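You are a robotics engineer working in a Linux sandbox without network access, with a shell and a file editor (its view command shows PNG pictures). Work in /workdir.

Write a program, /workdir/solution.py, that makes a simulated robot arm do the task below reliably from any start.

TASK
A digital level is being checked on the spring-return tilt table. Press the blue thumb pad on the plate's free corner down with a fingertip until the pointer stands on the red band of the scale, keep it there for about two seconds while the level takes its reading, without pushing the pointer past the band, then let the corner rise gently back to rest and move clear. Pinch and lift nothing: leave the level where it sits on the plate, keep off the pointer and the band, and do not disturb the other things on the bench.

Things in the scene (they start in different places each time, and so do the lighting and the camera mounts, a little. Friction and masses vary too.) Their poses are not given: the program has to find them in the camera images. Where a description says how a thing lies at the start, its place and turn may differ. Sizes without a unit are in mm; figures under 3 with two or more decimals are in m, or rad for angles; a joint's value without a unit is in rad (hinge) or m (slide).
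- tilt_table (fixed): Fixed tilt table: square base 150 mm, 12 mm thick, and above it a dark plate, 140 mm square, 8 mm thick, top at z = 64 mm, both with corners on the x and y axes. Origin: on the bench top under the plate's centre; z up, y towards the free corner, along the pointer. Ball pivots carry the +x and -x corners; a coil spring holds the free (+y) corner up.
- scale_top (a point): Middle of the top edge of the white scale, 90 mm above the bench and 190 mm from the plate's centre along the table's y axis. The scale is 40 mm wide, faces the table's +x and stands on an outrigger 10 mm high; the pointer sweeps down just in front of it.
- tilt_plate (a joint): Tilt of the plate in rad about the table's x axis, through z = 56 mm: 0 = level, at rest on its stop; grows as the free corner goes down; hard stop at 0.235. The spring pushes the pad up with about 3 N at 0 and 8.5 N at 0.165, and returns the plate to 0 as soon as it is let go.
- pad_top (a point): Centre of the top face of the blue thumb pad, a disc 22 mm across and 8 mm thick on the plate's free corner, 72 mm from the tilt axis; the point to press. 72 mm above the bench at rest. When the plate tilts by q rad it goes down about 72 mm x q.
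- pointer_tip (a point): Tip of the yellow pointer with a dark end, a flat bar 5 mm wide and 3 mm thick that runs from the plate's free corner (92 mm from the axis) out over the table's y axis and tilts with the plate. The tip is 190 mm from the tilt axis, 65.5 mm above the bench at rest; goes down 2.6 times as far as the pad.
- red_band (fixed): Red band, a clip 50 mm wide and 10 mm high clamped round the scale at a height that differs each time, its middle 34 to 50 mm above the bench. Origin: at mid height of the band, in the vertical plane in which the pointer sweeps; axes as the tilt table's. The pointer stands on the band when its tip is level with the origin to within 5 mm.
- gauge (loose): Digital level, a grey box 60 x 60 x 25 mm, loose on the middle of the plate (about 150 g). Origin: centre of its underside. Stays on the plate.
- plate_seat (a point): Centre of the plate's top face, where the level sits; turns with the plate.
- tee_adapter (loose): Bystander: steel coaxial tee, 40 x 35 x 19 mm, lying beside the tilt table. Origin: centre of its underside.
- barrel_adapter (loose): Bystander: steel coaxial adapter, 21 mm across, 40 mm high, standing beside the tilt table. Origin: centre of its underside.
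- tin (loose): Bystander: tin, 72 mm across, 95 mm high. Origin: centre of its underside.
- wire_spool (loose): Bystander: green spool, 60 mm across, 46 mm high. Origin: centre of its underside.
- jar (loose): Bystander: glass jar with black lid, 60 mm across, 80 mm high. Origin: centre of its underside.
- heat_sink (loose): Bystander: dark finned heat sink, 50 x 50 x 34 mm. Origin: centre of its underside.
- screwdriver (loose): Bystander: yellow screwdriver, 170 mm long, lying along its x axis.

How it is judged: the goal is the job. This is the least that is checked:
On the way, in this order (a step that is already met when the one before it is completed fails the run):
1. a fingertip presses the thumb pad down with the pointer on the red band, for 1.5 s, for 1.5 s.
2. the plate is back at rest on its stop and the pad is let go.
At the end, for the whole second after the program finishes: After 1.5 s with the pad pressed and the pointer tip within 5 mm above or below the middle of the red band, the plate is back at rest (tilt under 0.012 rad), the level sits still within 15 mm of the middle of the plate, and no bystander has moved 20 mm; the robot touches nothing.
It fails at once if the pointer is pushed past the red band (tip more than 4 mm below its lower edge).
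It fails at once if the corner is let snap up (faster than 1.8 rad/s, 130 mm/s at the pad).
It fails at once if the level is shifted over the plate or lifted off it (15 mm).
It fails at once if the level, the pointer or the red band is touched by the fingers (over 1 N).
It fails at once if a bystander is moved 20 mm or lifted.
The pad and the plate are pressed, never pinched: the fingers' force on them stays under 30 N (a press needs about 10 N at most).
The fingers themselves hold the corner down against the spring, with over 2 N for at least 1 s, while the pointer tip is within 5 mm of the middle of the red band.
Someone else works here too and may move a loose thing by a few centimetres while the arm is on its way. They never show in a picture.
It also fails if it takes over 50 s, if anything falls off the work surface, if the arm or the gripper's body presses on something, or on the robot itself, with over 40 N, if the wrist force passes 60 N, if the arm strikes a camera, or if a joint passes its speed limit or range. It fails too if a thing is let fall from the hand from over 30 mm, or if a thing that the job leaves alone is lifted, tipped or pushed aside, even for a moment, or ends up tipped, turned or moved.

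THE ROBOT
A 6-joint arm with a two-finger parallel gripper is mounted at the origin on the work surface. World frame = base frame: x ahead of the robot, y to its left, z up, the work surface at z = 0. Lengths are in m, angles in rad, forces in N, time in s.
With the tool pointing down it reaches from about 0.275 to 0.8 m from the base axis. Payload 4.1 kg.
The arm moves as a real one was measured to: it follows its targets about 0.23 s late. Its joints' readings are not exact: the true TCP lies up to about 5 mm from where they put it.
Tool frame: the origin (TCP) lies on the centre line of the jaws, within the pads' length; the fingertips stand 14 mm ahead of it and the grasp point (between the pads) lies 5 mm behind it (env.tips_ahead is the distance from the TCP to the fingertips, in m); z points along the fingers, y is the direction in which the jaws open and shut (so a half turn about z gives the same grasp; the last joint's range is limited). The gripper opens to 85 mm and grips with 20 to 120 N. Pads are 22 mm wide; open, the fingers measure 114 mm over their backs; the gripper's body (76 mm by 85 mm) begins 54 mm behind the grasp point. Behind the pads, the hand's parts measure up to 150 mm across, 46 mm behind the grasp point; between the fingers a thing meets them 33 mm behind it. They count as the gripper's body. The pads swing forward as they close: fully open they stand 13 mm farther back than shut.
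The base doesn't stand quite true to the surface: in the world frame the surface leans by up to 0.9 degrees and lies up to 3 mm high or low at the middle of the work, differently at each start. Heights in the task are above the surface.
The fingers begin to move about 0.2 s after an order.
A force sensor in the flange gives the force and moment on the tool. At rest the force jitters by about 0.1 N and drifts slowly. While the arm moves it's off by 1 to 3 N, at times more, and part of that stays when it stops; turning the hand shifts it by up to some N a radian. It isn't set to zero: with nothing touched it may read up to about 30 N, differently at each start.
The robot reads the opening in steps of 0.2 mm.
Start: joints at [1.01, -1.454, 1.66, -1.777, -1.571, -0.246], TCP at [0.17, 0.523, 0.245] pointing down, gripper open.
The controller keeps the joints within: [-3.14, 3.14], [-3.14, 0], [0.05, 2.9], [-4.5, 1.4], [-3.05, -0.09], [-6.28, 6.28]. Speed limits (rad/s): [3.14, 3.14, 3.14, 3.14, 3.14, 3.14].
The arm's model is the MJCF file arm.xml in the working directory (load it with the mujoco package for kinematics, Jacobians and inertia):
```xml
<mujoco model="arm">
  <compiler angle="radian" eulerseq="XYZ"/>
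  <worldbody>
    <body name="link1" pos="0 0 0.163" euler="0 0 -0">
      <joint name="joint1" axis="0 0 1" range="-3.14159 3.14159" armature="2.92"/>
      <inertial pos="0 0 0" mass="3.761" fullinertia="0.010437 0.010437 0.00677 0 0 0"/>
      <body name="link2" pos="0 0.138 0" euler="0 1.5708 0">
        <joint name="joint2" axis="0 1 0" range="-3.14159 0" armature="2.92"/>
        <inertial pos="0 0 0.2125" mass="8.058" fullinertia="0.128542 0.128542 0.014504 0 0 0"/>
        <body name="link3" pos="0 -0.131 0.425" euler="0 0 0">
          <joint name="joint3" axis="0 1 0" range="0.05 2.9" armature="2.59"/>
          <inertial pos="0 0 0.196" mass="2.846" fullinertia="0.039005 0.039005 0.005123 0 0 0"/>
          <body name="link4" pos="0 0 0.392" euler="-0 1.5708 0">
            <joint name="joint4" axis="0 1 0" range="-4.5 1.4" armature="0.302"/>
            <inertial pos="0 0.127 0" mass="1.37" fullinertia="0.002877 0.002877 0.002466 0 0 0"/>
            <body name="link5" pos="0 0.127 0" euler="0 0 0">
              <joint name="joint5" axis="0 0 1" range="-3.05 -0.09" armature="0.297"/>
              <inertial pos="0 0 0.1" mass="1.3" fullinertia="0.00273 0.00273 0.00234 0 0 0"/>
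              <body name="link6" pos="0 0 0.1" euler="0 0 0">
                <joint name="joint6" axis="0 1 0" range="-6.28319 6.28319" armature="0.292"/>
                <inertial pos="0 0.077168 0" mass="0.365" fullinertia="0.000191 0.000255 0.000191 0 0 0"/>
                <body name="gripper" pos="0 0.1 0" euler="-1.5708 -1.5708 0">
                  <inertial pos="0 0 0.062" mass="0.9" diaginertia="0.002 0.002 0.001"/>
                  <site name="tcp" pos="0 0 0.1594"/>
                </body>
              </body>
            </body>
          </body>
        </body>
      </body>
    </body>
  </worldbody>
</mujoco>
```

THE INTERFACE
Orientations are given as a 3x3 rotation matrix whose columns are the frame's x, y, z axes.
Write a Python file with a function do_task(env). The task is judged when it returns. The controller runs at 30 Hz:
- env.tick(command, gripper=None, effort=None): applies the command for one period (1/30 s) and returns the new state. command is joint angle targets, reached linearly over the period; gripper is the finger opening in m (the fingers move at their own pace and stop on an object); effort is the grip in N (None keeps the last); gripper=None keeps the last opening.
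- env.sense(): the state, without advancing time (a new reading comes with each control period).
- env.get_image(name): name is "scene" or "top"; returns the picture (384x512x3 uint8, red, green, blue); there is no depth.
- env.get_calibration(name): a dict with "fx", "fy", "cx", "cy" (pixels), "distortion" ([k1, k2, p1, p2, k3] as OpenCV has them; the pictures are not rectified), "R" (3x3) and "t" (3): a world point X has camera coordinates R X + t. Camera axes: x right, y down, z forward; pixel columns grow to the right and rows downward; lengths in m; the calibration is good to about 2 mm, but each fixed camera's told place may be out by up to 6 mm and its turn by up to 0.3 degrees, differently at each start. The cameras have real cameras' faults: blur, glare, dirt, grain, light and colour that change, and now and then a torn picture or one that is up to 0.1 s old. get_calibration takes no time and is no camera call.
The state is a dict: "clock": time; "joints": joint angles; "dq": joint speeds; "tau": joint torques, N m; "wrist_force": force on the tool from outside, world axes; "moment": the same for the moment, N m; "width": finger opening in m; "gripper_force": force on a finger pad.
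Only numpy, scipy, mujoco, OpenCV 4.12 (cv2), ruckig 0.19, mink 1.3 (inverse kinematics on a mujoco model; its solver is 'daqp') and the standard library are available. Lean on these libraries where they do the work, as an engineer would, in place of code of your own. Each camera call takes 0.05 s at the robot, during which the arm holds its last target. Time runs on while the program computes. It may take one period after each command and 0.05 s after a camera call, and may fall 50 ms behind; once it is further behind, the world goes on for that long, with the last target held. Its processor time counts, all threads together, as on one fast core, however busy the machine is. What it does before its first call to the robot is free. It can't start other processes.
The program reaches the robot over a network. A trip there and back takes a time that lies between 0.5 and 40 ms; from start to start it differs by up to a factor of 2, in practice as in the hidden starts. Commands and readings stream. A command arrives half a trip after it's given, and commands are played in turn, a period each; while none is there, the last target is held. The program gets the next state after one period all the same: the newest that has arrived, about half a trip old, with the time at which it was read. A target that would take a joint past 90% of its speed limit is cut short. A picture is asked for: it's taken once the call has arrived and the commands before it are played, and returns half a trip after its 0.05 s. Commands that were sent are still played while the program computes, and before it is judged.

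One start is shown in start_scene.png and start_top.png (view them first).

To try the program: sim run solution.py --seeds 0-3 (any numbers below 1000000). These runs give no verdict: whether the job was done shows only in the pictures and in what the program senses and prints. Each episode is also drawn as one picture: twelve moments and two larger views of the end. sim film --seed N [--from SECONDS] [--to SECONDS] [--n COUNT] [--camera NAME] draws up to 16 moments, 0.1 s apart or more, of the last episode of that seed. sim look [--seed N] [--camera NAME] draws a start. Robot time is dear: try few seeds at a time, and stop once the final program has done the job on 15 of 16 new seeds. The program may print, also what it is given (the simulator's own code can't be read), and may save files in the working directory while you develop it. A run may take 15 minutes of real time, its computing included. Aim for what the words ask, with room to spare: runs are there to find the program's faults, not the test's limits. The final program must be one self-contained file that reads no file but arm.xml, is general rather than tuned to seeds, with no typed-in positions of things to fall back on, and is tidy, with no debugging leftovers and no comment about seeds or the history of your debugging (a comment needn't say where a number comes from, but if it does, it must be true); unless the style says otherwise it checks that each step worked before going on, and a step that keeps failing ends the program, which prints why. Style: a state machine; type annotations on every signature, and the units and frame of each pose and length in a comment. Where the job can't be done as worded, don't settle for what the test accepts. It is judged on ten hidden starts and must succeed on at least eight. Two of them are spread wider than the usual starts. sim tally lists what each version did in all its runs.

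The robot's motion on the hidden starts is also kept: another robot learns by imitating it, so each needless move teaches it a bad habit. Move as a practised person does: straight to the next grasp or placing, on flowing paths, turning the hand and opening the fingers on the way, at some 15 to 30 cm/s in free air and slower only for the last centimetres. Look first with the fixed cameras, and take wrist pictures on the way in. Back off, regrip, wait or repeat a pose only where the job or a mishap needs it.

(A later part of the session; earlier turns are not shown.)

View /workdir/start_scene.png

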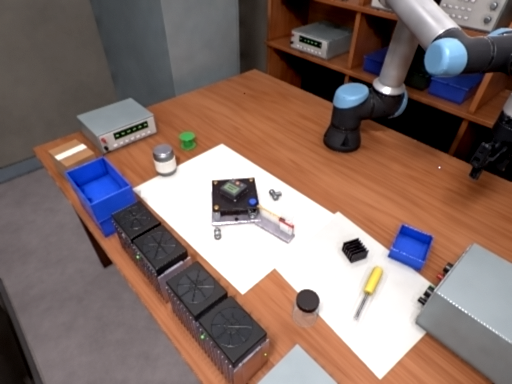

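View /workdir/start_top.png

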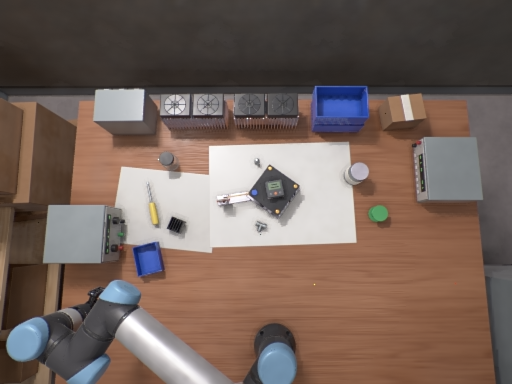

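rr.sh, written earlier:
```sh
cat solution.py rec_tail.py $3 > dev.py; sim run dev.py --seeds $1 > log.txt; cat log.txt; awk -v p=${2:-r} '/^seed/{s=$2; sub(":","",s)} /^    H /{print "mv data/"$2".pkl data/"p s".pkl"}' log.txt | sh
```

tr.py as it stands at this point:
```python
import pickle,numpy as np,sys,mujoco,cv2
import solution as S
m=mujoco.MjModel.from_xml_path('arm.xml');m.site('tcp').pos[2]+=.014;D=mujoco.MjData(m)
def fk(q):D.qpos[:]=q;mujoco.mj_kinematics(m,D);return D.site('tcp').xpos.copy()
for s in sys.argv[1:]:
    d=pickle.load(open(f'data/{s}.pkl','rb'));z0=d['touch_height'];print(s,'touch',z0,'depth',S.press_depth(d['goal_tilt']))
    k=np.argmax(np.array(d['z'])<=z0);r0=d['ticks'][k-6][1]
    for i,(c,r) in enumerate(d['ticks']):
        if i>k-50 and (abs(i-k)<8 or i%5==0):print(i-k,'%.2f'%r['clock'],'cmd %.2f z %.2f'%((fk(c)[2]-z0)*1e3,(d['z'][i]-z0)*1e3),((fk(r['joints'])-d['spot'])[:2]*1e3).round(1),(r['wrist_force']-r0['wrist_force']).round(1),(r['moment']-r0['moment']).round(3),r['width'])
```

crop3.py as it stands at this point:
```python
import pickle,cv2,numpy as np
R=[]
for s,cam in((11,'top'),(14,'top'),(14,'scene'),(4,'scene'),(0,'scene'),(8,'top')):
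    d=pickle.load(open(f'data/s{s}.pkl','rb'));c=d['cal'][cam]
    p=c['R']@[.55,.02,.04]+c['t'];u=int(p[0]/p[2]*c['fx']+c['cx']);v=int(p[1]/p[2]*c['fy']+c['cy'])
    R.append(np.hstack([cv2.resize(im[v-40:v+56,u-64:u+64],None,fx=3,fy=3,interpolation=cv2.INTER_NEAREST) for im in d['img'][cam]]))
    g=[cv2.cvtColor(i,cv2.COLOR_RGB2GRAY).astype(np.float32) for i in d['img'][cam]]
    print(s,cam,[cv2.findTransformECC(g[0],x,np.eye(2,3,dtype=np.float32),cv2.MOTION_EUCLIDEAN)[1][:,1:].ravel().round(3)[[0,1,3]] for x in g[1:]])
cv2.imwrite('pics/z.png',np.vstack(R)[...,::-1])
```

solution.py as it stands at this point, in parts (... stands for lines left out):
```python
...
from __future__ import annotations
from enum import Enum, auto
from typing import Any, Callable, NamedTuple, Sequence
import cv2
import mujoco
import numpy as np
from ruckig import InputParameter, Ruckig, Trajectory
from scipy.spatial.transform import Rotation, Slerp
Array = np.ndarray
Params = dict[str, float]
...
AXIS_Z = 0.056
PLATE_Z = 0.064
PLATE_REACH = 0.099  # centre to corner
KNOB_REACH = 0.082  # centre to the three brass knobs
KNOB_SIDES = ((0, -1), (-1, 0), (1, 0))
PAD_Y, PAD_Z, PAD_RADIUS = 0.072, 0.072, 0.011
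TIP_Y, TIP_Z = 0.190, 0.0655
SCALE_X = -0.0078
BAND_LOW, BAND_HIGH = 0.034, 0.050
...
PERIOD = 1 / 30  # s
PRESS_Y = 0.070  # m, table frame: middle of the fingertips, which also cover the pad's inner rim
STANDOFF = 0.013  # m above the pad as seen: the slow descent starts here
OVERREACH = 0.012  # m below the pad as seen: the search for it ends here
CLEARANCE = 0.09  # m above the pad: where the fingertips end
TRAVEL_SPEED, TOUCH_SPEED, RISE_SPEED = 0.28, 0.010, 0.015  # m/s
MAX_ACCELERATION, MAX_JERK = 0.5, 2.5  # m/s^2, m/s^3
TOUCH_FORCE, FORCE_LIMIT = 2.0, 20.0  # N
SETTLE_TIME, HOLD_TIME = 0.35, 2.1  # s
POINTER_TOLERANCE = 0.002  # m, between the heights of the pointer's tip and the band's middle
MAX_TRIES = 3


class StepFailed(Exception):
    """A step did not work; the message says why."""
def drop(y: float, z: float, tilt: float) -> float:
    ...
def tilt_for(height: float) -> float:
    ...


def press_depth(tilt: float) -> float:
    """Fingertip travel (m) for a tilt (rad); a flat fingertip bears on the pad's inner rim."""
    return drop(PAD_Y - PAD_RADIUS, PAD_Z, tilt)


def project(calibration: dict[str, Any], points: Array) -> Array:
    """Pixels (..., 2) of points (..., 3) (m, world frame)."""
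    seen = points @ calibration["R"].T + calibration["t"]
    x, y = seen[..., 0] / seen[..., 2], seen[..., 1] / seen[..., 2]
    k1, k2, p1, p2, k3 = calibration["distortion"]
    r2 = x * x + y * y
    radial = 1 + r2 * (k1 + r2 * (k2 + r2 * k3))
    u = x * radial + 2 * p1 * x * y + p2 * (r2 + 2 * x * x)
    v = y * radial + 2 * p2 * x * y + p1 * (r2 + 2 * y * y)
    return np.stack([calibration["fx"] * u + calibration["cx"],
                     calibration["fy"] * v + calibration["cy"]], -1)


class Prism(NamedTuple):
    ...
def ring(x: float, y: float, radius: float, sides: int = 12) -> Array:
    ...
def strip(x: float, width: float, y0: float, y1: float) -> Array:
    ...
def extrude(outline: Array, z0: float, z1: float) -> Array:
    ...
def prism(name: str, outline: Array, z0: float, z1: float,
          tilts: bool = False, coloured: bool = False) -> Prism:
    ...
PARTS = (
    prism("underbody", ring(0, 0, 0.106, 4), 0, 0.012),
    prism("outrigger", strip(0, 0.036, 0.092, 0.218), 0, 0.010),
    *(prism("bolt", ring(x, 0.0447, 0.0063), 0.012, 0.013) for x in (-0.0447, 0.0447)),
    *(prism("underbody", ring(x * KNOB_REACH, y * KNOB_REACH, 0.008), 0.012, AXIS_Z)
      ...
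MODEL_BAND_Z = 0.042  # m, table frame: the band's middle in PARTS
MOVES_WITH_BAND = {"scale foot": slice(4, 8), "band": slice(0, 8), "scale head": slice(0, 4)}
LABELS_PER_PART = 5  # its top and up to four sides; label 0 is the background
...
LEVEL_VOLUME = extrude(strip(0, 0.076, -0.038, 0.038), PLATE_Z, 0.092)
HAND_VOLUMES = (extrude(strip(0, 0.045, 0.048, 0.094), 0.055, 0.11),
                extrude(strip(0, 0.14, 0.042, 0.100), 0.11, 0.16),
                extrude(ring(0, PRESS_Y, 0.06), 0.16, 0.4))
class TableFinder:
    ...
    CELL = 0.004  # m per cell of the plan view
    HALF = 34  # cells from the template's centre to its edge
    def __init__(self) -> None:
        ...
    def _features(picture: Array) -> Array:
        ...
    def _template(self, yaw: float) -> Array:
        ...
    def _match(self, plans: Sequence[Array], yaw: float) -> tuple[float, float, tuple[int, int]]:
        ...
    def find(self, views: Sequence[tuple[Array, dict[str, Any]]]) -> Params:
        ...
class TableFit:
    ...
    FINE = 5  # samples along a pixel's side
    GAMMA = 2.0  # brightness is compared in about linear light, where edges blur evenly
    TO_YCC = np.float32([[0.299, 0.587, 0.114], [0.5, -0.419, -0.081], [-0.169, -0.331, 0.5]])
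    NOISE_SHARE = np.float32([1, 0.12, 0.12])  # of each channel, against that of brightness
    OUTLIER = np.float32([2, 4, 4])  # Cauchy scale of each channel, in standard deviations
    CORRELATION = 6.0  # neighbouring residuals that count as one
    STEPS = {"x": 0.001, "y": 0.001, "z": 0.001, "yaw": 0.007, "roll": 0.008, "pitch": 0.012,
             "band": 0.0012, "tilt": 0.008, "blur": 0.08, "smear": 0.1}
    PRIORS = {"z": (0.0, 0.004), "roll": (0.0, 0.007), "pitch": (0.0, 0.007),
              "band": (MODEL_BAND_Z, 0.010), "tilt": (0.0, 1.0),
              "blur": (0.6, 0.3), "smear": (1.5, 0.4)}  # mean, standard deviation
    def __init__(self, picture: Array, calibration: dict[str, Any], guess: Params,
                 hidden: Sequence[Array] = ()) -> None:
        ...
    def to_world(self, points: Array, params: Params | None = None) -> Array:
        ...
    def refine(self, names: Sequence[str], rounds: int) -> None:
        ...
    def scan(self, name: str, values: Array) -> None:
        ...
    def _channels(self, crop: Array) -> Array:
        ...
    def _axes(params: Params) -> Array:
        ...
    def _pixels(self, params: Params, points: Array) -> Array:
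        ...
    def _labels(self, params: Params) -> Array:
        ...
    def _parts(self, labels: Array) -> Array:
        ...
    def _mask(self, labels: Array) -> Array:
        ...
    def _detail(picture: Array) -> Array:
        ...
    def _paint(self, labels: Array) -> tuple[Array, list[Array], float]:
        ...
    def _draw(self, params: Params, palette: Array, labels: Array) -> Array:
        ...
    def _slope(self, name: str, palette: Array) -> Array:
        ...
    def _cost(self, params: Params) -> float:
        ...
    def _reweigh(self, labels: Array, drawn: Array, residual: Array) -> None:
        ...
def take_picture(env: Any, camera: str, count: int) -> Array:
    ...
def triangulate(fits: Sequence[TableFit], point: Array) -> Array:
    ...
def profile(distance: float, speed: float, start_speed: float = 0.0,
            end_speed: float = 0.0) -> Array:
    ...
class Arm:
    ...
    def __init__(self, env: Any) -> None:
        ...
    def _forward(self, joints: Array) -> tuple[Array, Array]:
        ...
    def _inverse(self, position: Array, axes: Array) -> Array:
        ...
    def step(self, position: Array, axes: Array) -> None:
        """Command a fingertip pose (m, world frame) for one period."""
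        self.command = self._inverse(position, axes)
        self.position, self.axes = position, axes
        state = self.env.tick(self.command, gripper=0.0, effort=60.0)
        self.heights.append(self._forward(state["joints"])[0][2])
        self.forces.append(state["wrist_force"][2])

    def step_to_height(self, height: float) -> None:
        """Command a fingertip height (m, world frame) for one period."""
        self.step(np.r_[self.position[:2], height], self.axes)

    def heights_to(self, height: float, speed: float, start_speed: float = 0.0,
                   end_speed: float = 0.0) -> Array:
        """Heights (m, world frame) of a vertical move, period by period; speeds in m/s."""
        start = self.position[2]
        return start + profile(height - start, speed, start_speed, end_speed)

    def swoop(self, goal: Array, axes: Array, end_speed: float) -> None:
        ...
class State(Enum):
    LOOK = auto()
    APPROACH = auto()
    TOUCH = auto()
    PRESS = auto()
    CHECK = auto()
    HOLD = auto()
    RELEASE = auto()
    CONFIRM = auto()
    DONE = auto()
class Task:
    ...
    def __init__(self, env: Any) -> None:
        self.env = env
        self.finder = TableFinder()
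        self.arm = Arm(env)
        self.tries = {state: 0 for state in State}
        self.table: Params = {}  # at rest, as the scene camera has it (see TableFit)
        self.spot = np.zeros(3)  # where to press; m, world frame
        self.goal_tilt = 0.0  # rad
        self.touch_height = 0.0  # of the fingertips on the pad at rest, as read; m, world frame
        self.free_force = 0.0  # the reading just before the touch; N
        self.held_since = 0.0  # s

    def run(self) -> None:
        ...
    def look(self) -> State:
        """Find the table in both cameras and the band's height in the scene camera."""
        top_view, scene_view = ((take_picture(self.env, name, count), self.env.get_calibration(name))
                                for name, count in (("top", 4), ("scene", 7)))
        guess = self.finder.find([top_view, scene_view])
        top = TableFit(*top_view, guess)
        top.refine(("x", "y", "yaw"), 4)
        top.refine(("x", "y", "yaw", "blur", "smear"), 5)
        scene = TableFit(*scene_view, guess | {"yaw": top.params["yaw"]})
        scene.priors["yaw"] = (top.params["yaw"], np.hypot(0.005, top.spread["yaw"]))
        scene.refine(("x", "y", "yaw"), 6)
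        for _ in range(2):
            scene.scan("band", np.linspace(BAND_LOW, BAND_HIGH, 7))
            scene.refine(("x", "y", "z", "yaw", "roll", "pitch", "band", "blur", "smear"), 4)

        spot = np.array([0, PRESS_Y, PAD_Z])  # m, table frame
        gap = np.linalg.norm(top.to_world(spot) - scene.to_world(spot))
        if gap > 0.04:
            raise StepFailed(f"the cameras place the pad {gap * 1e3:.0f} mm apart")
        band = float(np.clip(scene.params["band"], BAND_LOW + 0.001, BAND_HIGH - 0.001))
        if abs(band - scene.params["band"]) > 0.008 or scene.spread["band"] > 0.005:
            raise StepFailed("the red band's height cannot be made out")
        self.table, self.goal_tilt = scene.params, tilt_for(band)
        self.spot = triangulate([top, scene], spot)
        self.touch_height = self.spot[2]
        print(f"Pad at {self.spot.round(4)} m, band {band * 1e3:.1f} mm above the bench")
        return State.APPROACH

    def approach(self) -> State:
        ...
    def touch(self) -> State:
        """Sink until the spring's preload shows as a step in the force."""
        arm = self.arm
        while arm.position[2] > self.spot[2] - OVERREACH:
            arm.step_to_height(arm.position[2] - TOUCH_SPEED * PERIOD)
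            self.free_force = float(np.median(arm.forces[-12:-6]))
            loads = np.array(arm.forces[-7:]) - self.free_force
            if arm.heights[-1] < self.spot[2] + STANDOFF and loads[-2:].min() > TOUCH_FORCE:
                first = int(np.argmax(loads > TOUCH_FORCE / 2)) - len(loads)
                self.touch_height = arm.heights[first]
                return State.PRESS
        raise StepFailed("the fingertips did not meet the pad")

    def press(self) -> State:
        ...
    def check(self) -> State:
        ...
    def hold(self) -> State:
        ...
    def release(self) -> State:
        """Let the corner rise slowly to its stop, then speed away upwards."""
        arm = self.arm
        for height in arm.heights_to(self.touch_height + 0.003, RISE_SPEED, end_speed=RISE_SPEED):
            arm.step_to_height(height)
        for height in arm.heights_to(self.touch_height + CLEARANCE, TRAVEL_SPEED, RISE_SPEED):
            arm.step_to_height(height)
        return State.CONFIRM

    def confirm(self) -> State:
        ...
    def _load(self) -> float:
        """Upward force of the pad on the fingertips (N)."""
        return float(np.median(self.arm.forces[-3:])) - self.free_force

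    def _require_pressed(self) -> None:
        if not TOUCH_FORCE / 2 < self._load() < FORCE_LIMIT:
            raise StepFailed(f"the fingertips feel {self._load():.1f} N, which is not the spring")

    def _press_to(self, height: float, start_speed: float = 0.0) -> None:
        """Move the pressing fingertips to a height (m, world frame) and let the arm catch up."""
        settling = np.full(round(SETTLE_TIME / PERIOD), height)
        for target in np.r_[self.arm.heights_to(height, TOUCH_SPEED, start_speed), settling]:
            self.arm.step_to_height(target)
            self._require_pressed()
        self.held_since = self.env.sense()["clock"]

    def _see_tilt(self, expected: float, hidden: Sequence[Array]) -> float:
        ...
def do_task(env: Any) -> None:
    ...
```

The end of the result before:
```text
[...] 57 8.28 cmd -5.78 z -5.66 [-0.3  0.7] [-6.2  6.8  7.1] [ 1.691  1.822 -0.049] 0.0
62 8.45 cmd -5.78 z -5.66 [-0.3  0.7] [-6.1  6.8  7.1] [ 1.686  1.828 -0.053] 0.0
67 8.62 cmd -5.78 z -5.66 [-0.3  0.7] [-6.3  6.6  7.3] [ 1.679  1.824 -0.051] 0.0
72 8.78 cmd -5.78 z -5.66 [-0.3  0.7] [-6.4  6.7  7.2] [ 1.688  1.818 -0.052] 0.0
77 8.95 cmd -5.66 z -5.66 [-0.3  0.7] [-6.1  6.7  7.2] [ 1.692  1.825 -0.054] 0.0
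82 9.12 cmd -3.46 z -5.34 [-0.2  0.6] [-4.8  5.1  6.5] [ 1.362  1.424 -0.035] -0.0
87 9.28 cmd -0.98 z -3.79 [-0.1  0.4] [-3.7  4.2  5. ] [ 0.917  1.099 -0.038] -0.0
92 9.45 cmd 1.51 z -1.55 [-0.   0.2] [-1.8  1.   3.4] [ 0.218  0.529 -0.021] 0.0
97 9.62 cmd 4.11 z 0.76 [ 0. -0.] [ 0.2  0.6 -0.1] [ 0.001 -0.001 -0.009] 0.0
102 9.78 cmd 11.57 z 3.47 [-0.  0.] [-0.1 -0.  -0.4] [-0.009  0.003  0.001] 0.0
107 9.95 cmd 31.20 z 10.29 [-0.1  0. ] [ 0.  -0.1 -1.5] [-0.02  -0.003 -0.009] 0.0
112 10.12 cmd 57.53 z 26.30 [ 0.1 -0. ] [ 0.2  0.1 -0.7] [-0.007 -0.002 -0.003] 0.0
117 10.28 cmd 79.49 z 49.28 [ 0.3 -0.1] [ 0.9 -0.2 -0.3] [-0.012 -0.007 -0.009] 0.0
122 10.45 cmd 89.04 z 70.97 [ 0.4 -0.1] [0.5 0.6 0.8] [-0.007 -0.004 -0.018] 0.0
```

```bash
cd /workdir; python - <<'E'
t=open('solution.py').read()
t=t.replace('''def project(''','''def swing_out(depth: float) -> float:
    """How far (m) the pad's inner rim moves along the table's y when pressed by a depth (m)."""
    y, z = PAD_Y - PAD_RADIUS, PAD_Z - AXIS_Z
    return float(np.sqrt(y * y + z * z - (z - max(depth, 0.0)) ** 2) - y)


def project(''',1)
a=t.index("    def step_to_height");b=t.index("    def heights_to");t=t[:a]+t[b:]
t=t.replace("arm.step_to_height(arm.position[2] - TOUCH_SPEED * PERIOD)","arm.step(arm.position - [0, 0, TOUCH_SPEED * PERIOD], arm.axes)")
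t=t.replace("self.arm.step_to_height(","self._follow_pad(").replace("arm.step_to_height(","self._follow_pad(")
t=t.replace('''    def _press_to(''','''    def _follow_pad(self, height: float) -> None:
        """Command a height (m, world frame) on the pad's arc, so that the fingertips do not drag."""
        outward = np.array([-np.sin(self.table["yaw"]), np.cos(self.table["yaw"])])
        wanted = self.spot[:2] + outward * swing_out(self.touch_height - height)
        self.arm.step(np.r_[(wanted + self.arm.position[:2]) / 2, height], self.arm.axes)

    def _press_to(''')
t=t.replace("SETTLE_TIME, HOLD_TIME = 0.35, 2.1","SETTLE_TIME, HOLD_TIME = 0.4, 1.9")
open('solution.py','w').write(t)
E
cat > an.py <<'E'
import pickle,numpy as np,sys,cv2
import solution as S
T=[]
def pic(fr):fr=np.array(fr);return (fr.sum(0,dtype=np.float32)-fr.max(0)-fr.min(0))/(len(fr)-2)
for s in sys.argv[1:]:
    d=pickle.load(open(f'data/{s}.pkl','rb'));z0=d['touch_height'];z=np.array(d['z']);k=np.argmax(z<=z0)
    ks=sorted({i[1] for i in d['imgs']});j=ks[-2];w=d['table']['yaw'];R=cv2.Rodrigues(np.array([0,0,w]))[0]
    W=np.array([np.r_[r['wrist_force']@R,r['moment']@R] for c,r in d['ticks']]);W=W[j+3:j+15].mean(0)-W[k-10:k-2].mean(0)
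    L=.1734;cy=(W[3]-L*W[1])/W[2];cx=-(W[4]+L*W[0])/W[2]
    qs=[];row=[]
    for kk,e in((0,0),(j,d['goal_tilt']),(ks[-1],0)):
        im=pic([i[2] for i in d['imgs'] if i[0]=='scene' and i[1]==kk])
        f=S.TableFit(im,d['cal']['scene'],d['table']|{'tilt':e},S.HAND_VOLUMES);f.refine(('blur',),2);f.scan('tilt',e+np.linspace(-.06,.06,9));f.refine(('tilt',),4);qs+=[f.params['tilt']*190,f.spread['tilt']*190]
        if kk==j:
            u,v=f._pixels(f.params,np.array([0,.125,.06])).astype(int);c=cv2.resize(im[v-32:v+32,u-32:u+32],None,fx=7,fy=7,interpolation=2).clip(0,255).astype(np.uint8);cv2.putText(c,s,(5,440),0,.7,(255,0,255),2);T.append(c)
    dep=(z0-z[j+10])*1e3;cl=np.array([r['clock'] for c,r in d['ticks']]);held=cl[z<z[j+10]+.0005]
    print(s,'yaw %.2f band %.1f±%.1f dz %.1f | goal %.1f kin %.1f seen %.1f±%.1f rest %.1f end %.1f | seen-kin %.1f'%(w,d['table']['band']*1e3,0,(z0-d['spot'][2])*1e3,d['goal_tilt']*190,dep/62*190,qs[2],qs[3],qs[0],qs[4],qs[2]-dep/62*190),'F',W[:3].round(1),'force-q %.1f'%(((W[2]*63-W[1]*8)/72-3)/5.5*.165*190),'c %.1f %.1f'%(cx*1e3,cy*1e3),'held %.1f'%(held[-1]-held[0]))
while len(T)%4:T.append(T[0]*0)
cv2.imwrite('pics/z.png',np.vstack([np.hstack(T[i:i+4]) for i in range(0,len(T),4)])[...,::-1])
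E
sh rr.sh 0-11 | grep -v -e drawn -e ' H '; python an.py $(seq -f r%g 0 11)
```

View /workdir/pics/z.png

```text
seed 0: ran (12.0 s, 1.01 s of it while the program computed)
  peaks (forces smoothed over 0.04 s; joint_speed as a share of its limit): {'wrist_N': 7.65, 'joint_speed': 0.21}
  printed:
    Pad at [0.4961 0.0453 0.0739] m, band 44.2 mm above the bench
    Pointer seen +5.1 mm from the band's middle, 6.6 N
    Done: the plate is back at rest (tilt seen -0.006 rad)
seed 1: ran (12.15 s, 1.02 s of it while the program computed)
  peaks (forces smoothed over 0.04 s; joint_speed as a share of its limit): {'wrist_N': 6.32, 'joint_speed': 0.35}
  printed:
    Pad at [ 0.5825 -0.0016  0.0712] m, band 47.7 mm above the bench
    Pointer seen +3.5 mm from the band's middle, 5.7 N
    Done: the plate is back at rest (tilt seen -0.002 rad)
seed 2: ran (12.69 s, 0.96 s of it while the program computed)
  peaks (forces smoothed over 0.04 s; joint_speed as a share of its limit): {'wrist_N': 7.92, 'joint_speed': 0.21}
  printed:
    Pad at [ 0.5195 -0.0175  0.0714] m, band 37.1 mm above the bench
    Pointer seen +7.3 mm from the band's middle, 6.9 N
    Done: the plate is back at rest (tilt seen -0.003 rad)
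seed 3: ran (12.92 s, 0.94 s of it while the program computed)
  peaks (forces smoothed over 0.04 s; joint_speed as a share of its limit): {'wrist_N': 8.04, 'joint_speed': 0.31}
  printed:
    Pad at [ 0.4991 -0.1182  0.0709] m, band 41.6 mm above the bench
    Pointer seen +0.4 mm from the band's middle, 7.1 N
    Done: the plate is back at rest (tilt seen -0.004 rad)
seed 4: ran (11.65 s, 1.03 s of it while the program computed)
  peaks (forces smoothed over 0.04 s; joint_speed as a share of its limit): {'wrist_N': 7.23, 'joint_speed': 0.19}
  printed:
    Pad at [0.5523 0.1157 0.0723] m, band 46.3 mm above the bench
    Pointer seen +2.7 mm from the band's middle, 6.2 N
    Done: the plate is back at rest (tilt seen +0.002 rad)
seed 5: ran (12.68 s, 1.05 s of it while the program computed)
  peaks (forces smoothed over 0.04 s; joint_speed as a share of its limit): {'wrist_N': 8.26, 'joint_speed': 0.21}
  printed:
    Pad at [ 0.5973 -0.0069  0.0717] m, band 41.9 mm above the bench
    Pointer seen +5.1 mm from the band's middle, 7.0 N
    Done: the plate is back at rest (tilt seen +0.009 rad)
seed 6: ran (12.33 s, 1.06 s of it while the program computed)
  peaks (forces smoothed over 0.04 s; joint_speed as a share of its limit): {'wrist_N': 7.75, 'joint_speed': 0.23}
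  printed:
    Pad at [ 0.6305 -0.0327  0.0714] m, band 45.0 mm above the bench
    Pointer seen +3.8 mm from the band's middle, 6.3 N
    Done: the plate is back at rest (tilt seen +0.006 rad)
seed 7: ran (12.43 s, 1.11 s of it while the program computed)
  peaks (forces smoothed over 0.04 s; joint_speed as a share of its limit): {'wrist_N': 9.24, 'joint_speed': 0.21}
  printed:
    Pad at [0.4804 0.08   0.0721] m, band 35.0 mm above the bench
    Pointer seen +2.8 mm from the band's middle, 9.1 N
    Done: the plate is back at rest (tilt seen -0.011 rad)
seed 8: ran (12.12 s, 0.89 s of it while the program computed)
  peaks (forces smoothed over 0.04 s; joint_speed as a share of its limit): {'wrist_N': 8.51, 'joint_speed': 0.35}
  printed:
    Pad at [0.5032 0.0294 0.0712] m, band 42.6 mm above the bench
    Pointer seen +4.3 mm from the band's middle, 7.7 N
    Done: the plate is back at rest (tilt seen -0.008 rad)
seed 9: ran (12.34 s, 0.88 s of it while the program computed)
  peaks (forces smoothed over 0.04 s; joint_speed as a share of its limit): {'wrist_N': 6.85, 'joint_speed': 0.31}
  printed:
    Pad at [ 0.5941 -0.0771  0.0722] m, band 48.1 mm above the bench
    Pointer seen +1.4 mm from the band's middle, 6.1 N
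    Done: the plate is back at rest (tilt seen +0.004 rad)
seed 10: ran (12.64 s, 0.95 s of it while the program computed)
  peaks (forces smoothed over 0.04 s; joint_speed as a share of its limit): {'wrist_N': 7.55, 'joint_speed': 0.2}
  printed:
    Pad at [ 0.6519 -0.1324  0.0713] m, band 46.6 mm above the bench
    Pointer seen +5.6 mm from the band's middle, 6.7 N
    Done: the plate is back at rest (tilt seen -0.011 rad)
seed 11: ran (12.94 s, 1.02 s of it while the program computed)
  peaks (forces smoothed over 0.04 s; joint_speed as a share of its limit): {'wrist_N': 9.14, 'joint_speed': 0.2}
  printed:
    Pad at [0.532  0.0482 0.0716] m, band 35.0 mm above the bench
    Pointer seen +3.3 mm from the band's middle, 8.4 N
    Done: the plate is back at rest (tilt seen -0.010 rad)
12 run
r0 yaw -0.49 band 44.2±0.0 dz 3.6 | goal 21.3 kin 20.3 seen 16.2±1.3 rest -1.8 end -1.1 | seen-kin -4.1 F [-3.1 -0.6  6.8] force-q 17.3 c -49.1 -29.9 held 2.4
r1 yaw 0.45 band 47.7±0.0 dz 3.6 | goal 17.8 kin 16.6 seen 14.4±0.5 rest -0.6 end -0.4 | seen-kin -2.2 F [-1.7  1.2  5.8] force-q 11.1 c -61.4 12.1 held 2.4
r2 yaw -0.41 band 37.1±0.0 dz 2.2 | goal 28.4 kin 27.4 seen 21.1±1.6 rest -0.5 end -0.6 | seen-kin -6.2 F [-3.5 -0.9  6.8] force-q 17.5 c -45.0 -23.1 held 2.4
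r3 yaw 0.09 band 41.6±0.0 dz 0.3 | goal 23.9 kin 22.5 seen 23.5±0.7 rest -0.8 end -0.8 | seen-kin 1.0 F [-2.2  1.   7.4] force-q 19.0 c -17.7 29.7 held 2.4
r4 yaw -0.42 band 46.3±0.0 dz 5.6 | goal 19.2 kin 18.1 seen 16.5±1.3 rest -0.1 end 0.4 | seen-kin -1.6 F [-2.8 -2.3  6.3] force-q 16.0 c -50.3 -19.3 held 2.4
r5 yaw -0.21 band 41.9±0.0 dz 2.3 | goal 23.6 kin 22.1 seen 18.4±1.3 rest 0.7 end 1.7 | seen-kin -3.6 F [-3.7 -0.3  7.1] force-q 18.6 c -45.6 4.1 held 2.4
r6 yaw -0.12 band 45.0±0.0 dz 5.6 | goal 20.5 kin 18.9 seen 16.7±1.1 rest -0.6 end 1.1 | seen-kin -2.2 F [-3.6  0.2  6.5] force-q 15.3 c -61.4 -4.5 held 2.4
r7 yaw -0.27 band 33.9±0.0 dz 3.9 | goal 30.5 kin 29.3 seen 27.7±0.6 rest -2.3 end -2.2 | seen-kin -1.5 F [-2.7  0.   9.3] force-q 29.2 c -43.9 -10.5 held 2.4
r8 yaw 0.28 band 42.6±0.0 dz 3.4 | goal 22.9 kin 21.8 seen 18.6±0.7 rest -2.0 end -1.5 | seen-kin -3.1 F [-3.   1.   7.4] force-q 19.2 c -52.5 24.8 held 2.4
r9 yaw 0.28 band 48.1±0.0 dz 2.6 | goal 17.4 kin 16.1 seen 16.0±0.6 rest 0.6 end 0.7 | seen-kin -0.1 F [-2.7  0.8  6.1] force-q 13.0 c -40.8 29.4 held 2.4
r10 yaw -0.35 band 46.6±0.0 dz 4.0 | goal 18.9 kin 17.3 seen 13.3±1.2 rest -1.6 end -2.1 | seen-kin -4.0 F [-3.5 -0.2  6.9] force-q 17.5 c -57.7 -3.4 held 2.4
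r11 yaw -0.47 band 32.3±0.0 dz 0.7 | goal 30.5 kin 29.1 seen 27.2±1.4 rest -1.5 end -1.9 | seen-kin -2.0 F [-3.8 -1.3  8.3] force-q 25.4 c -19.6 -35.0 held 2.4
```

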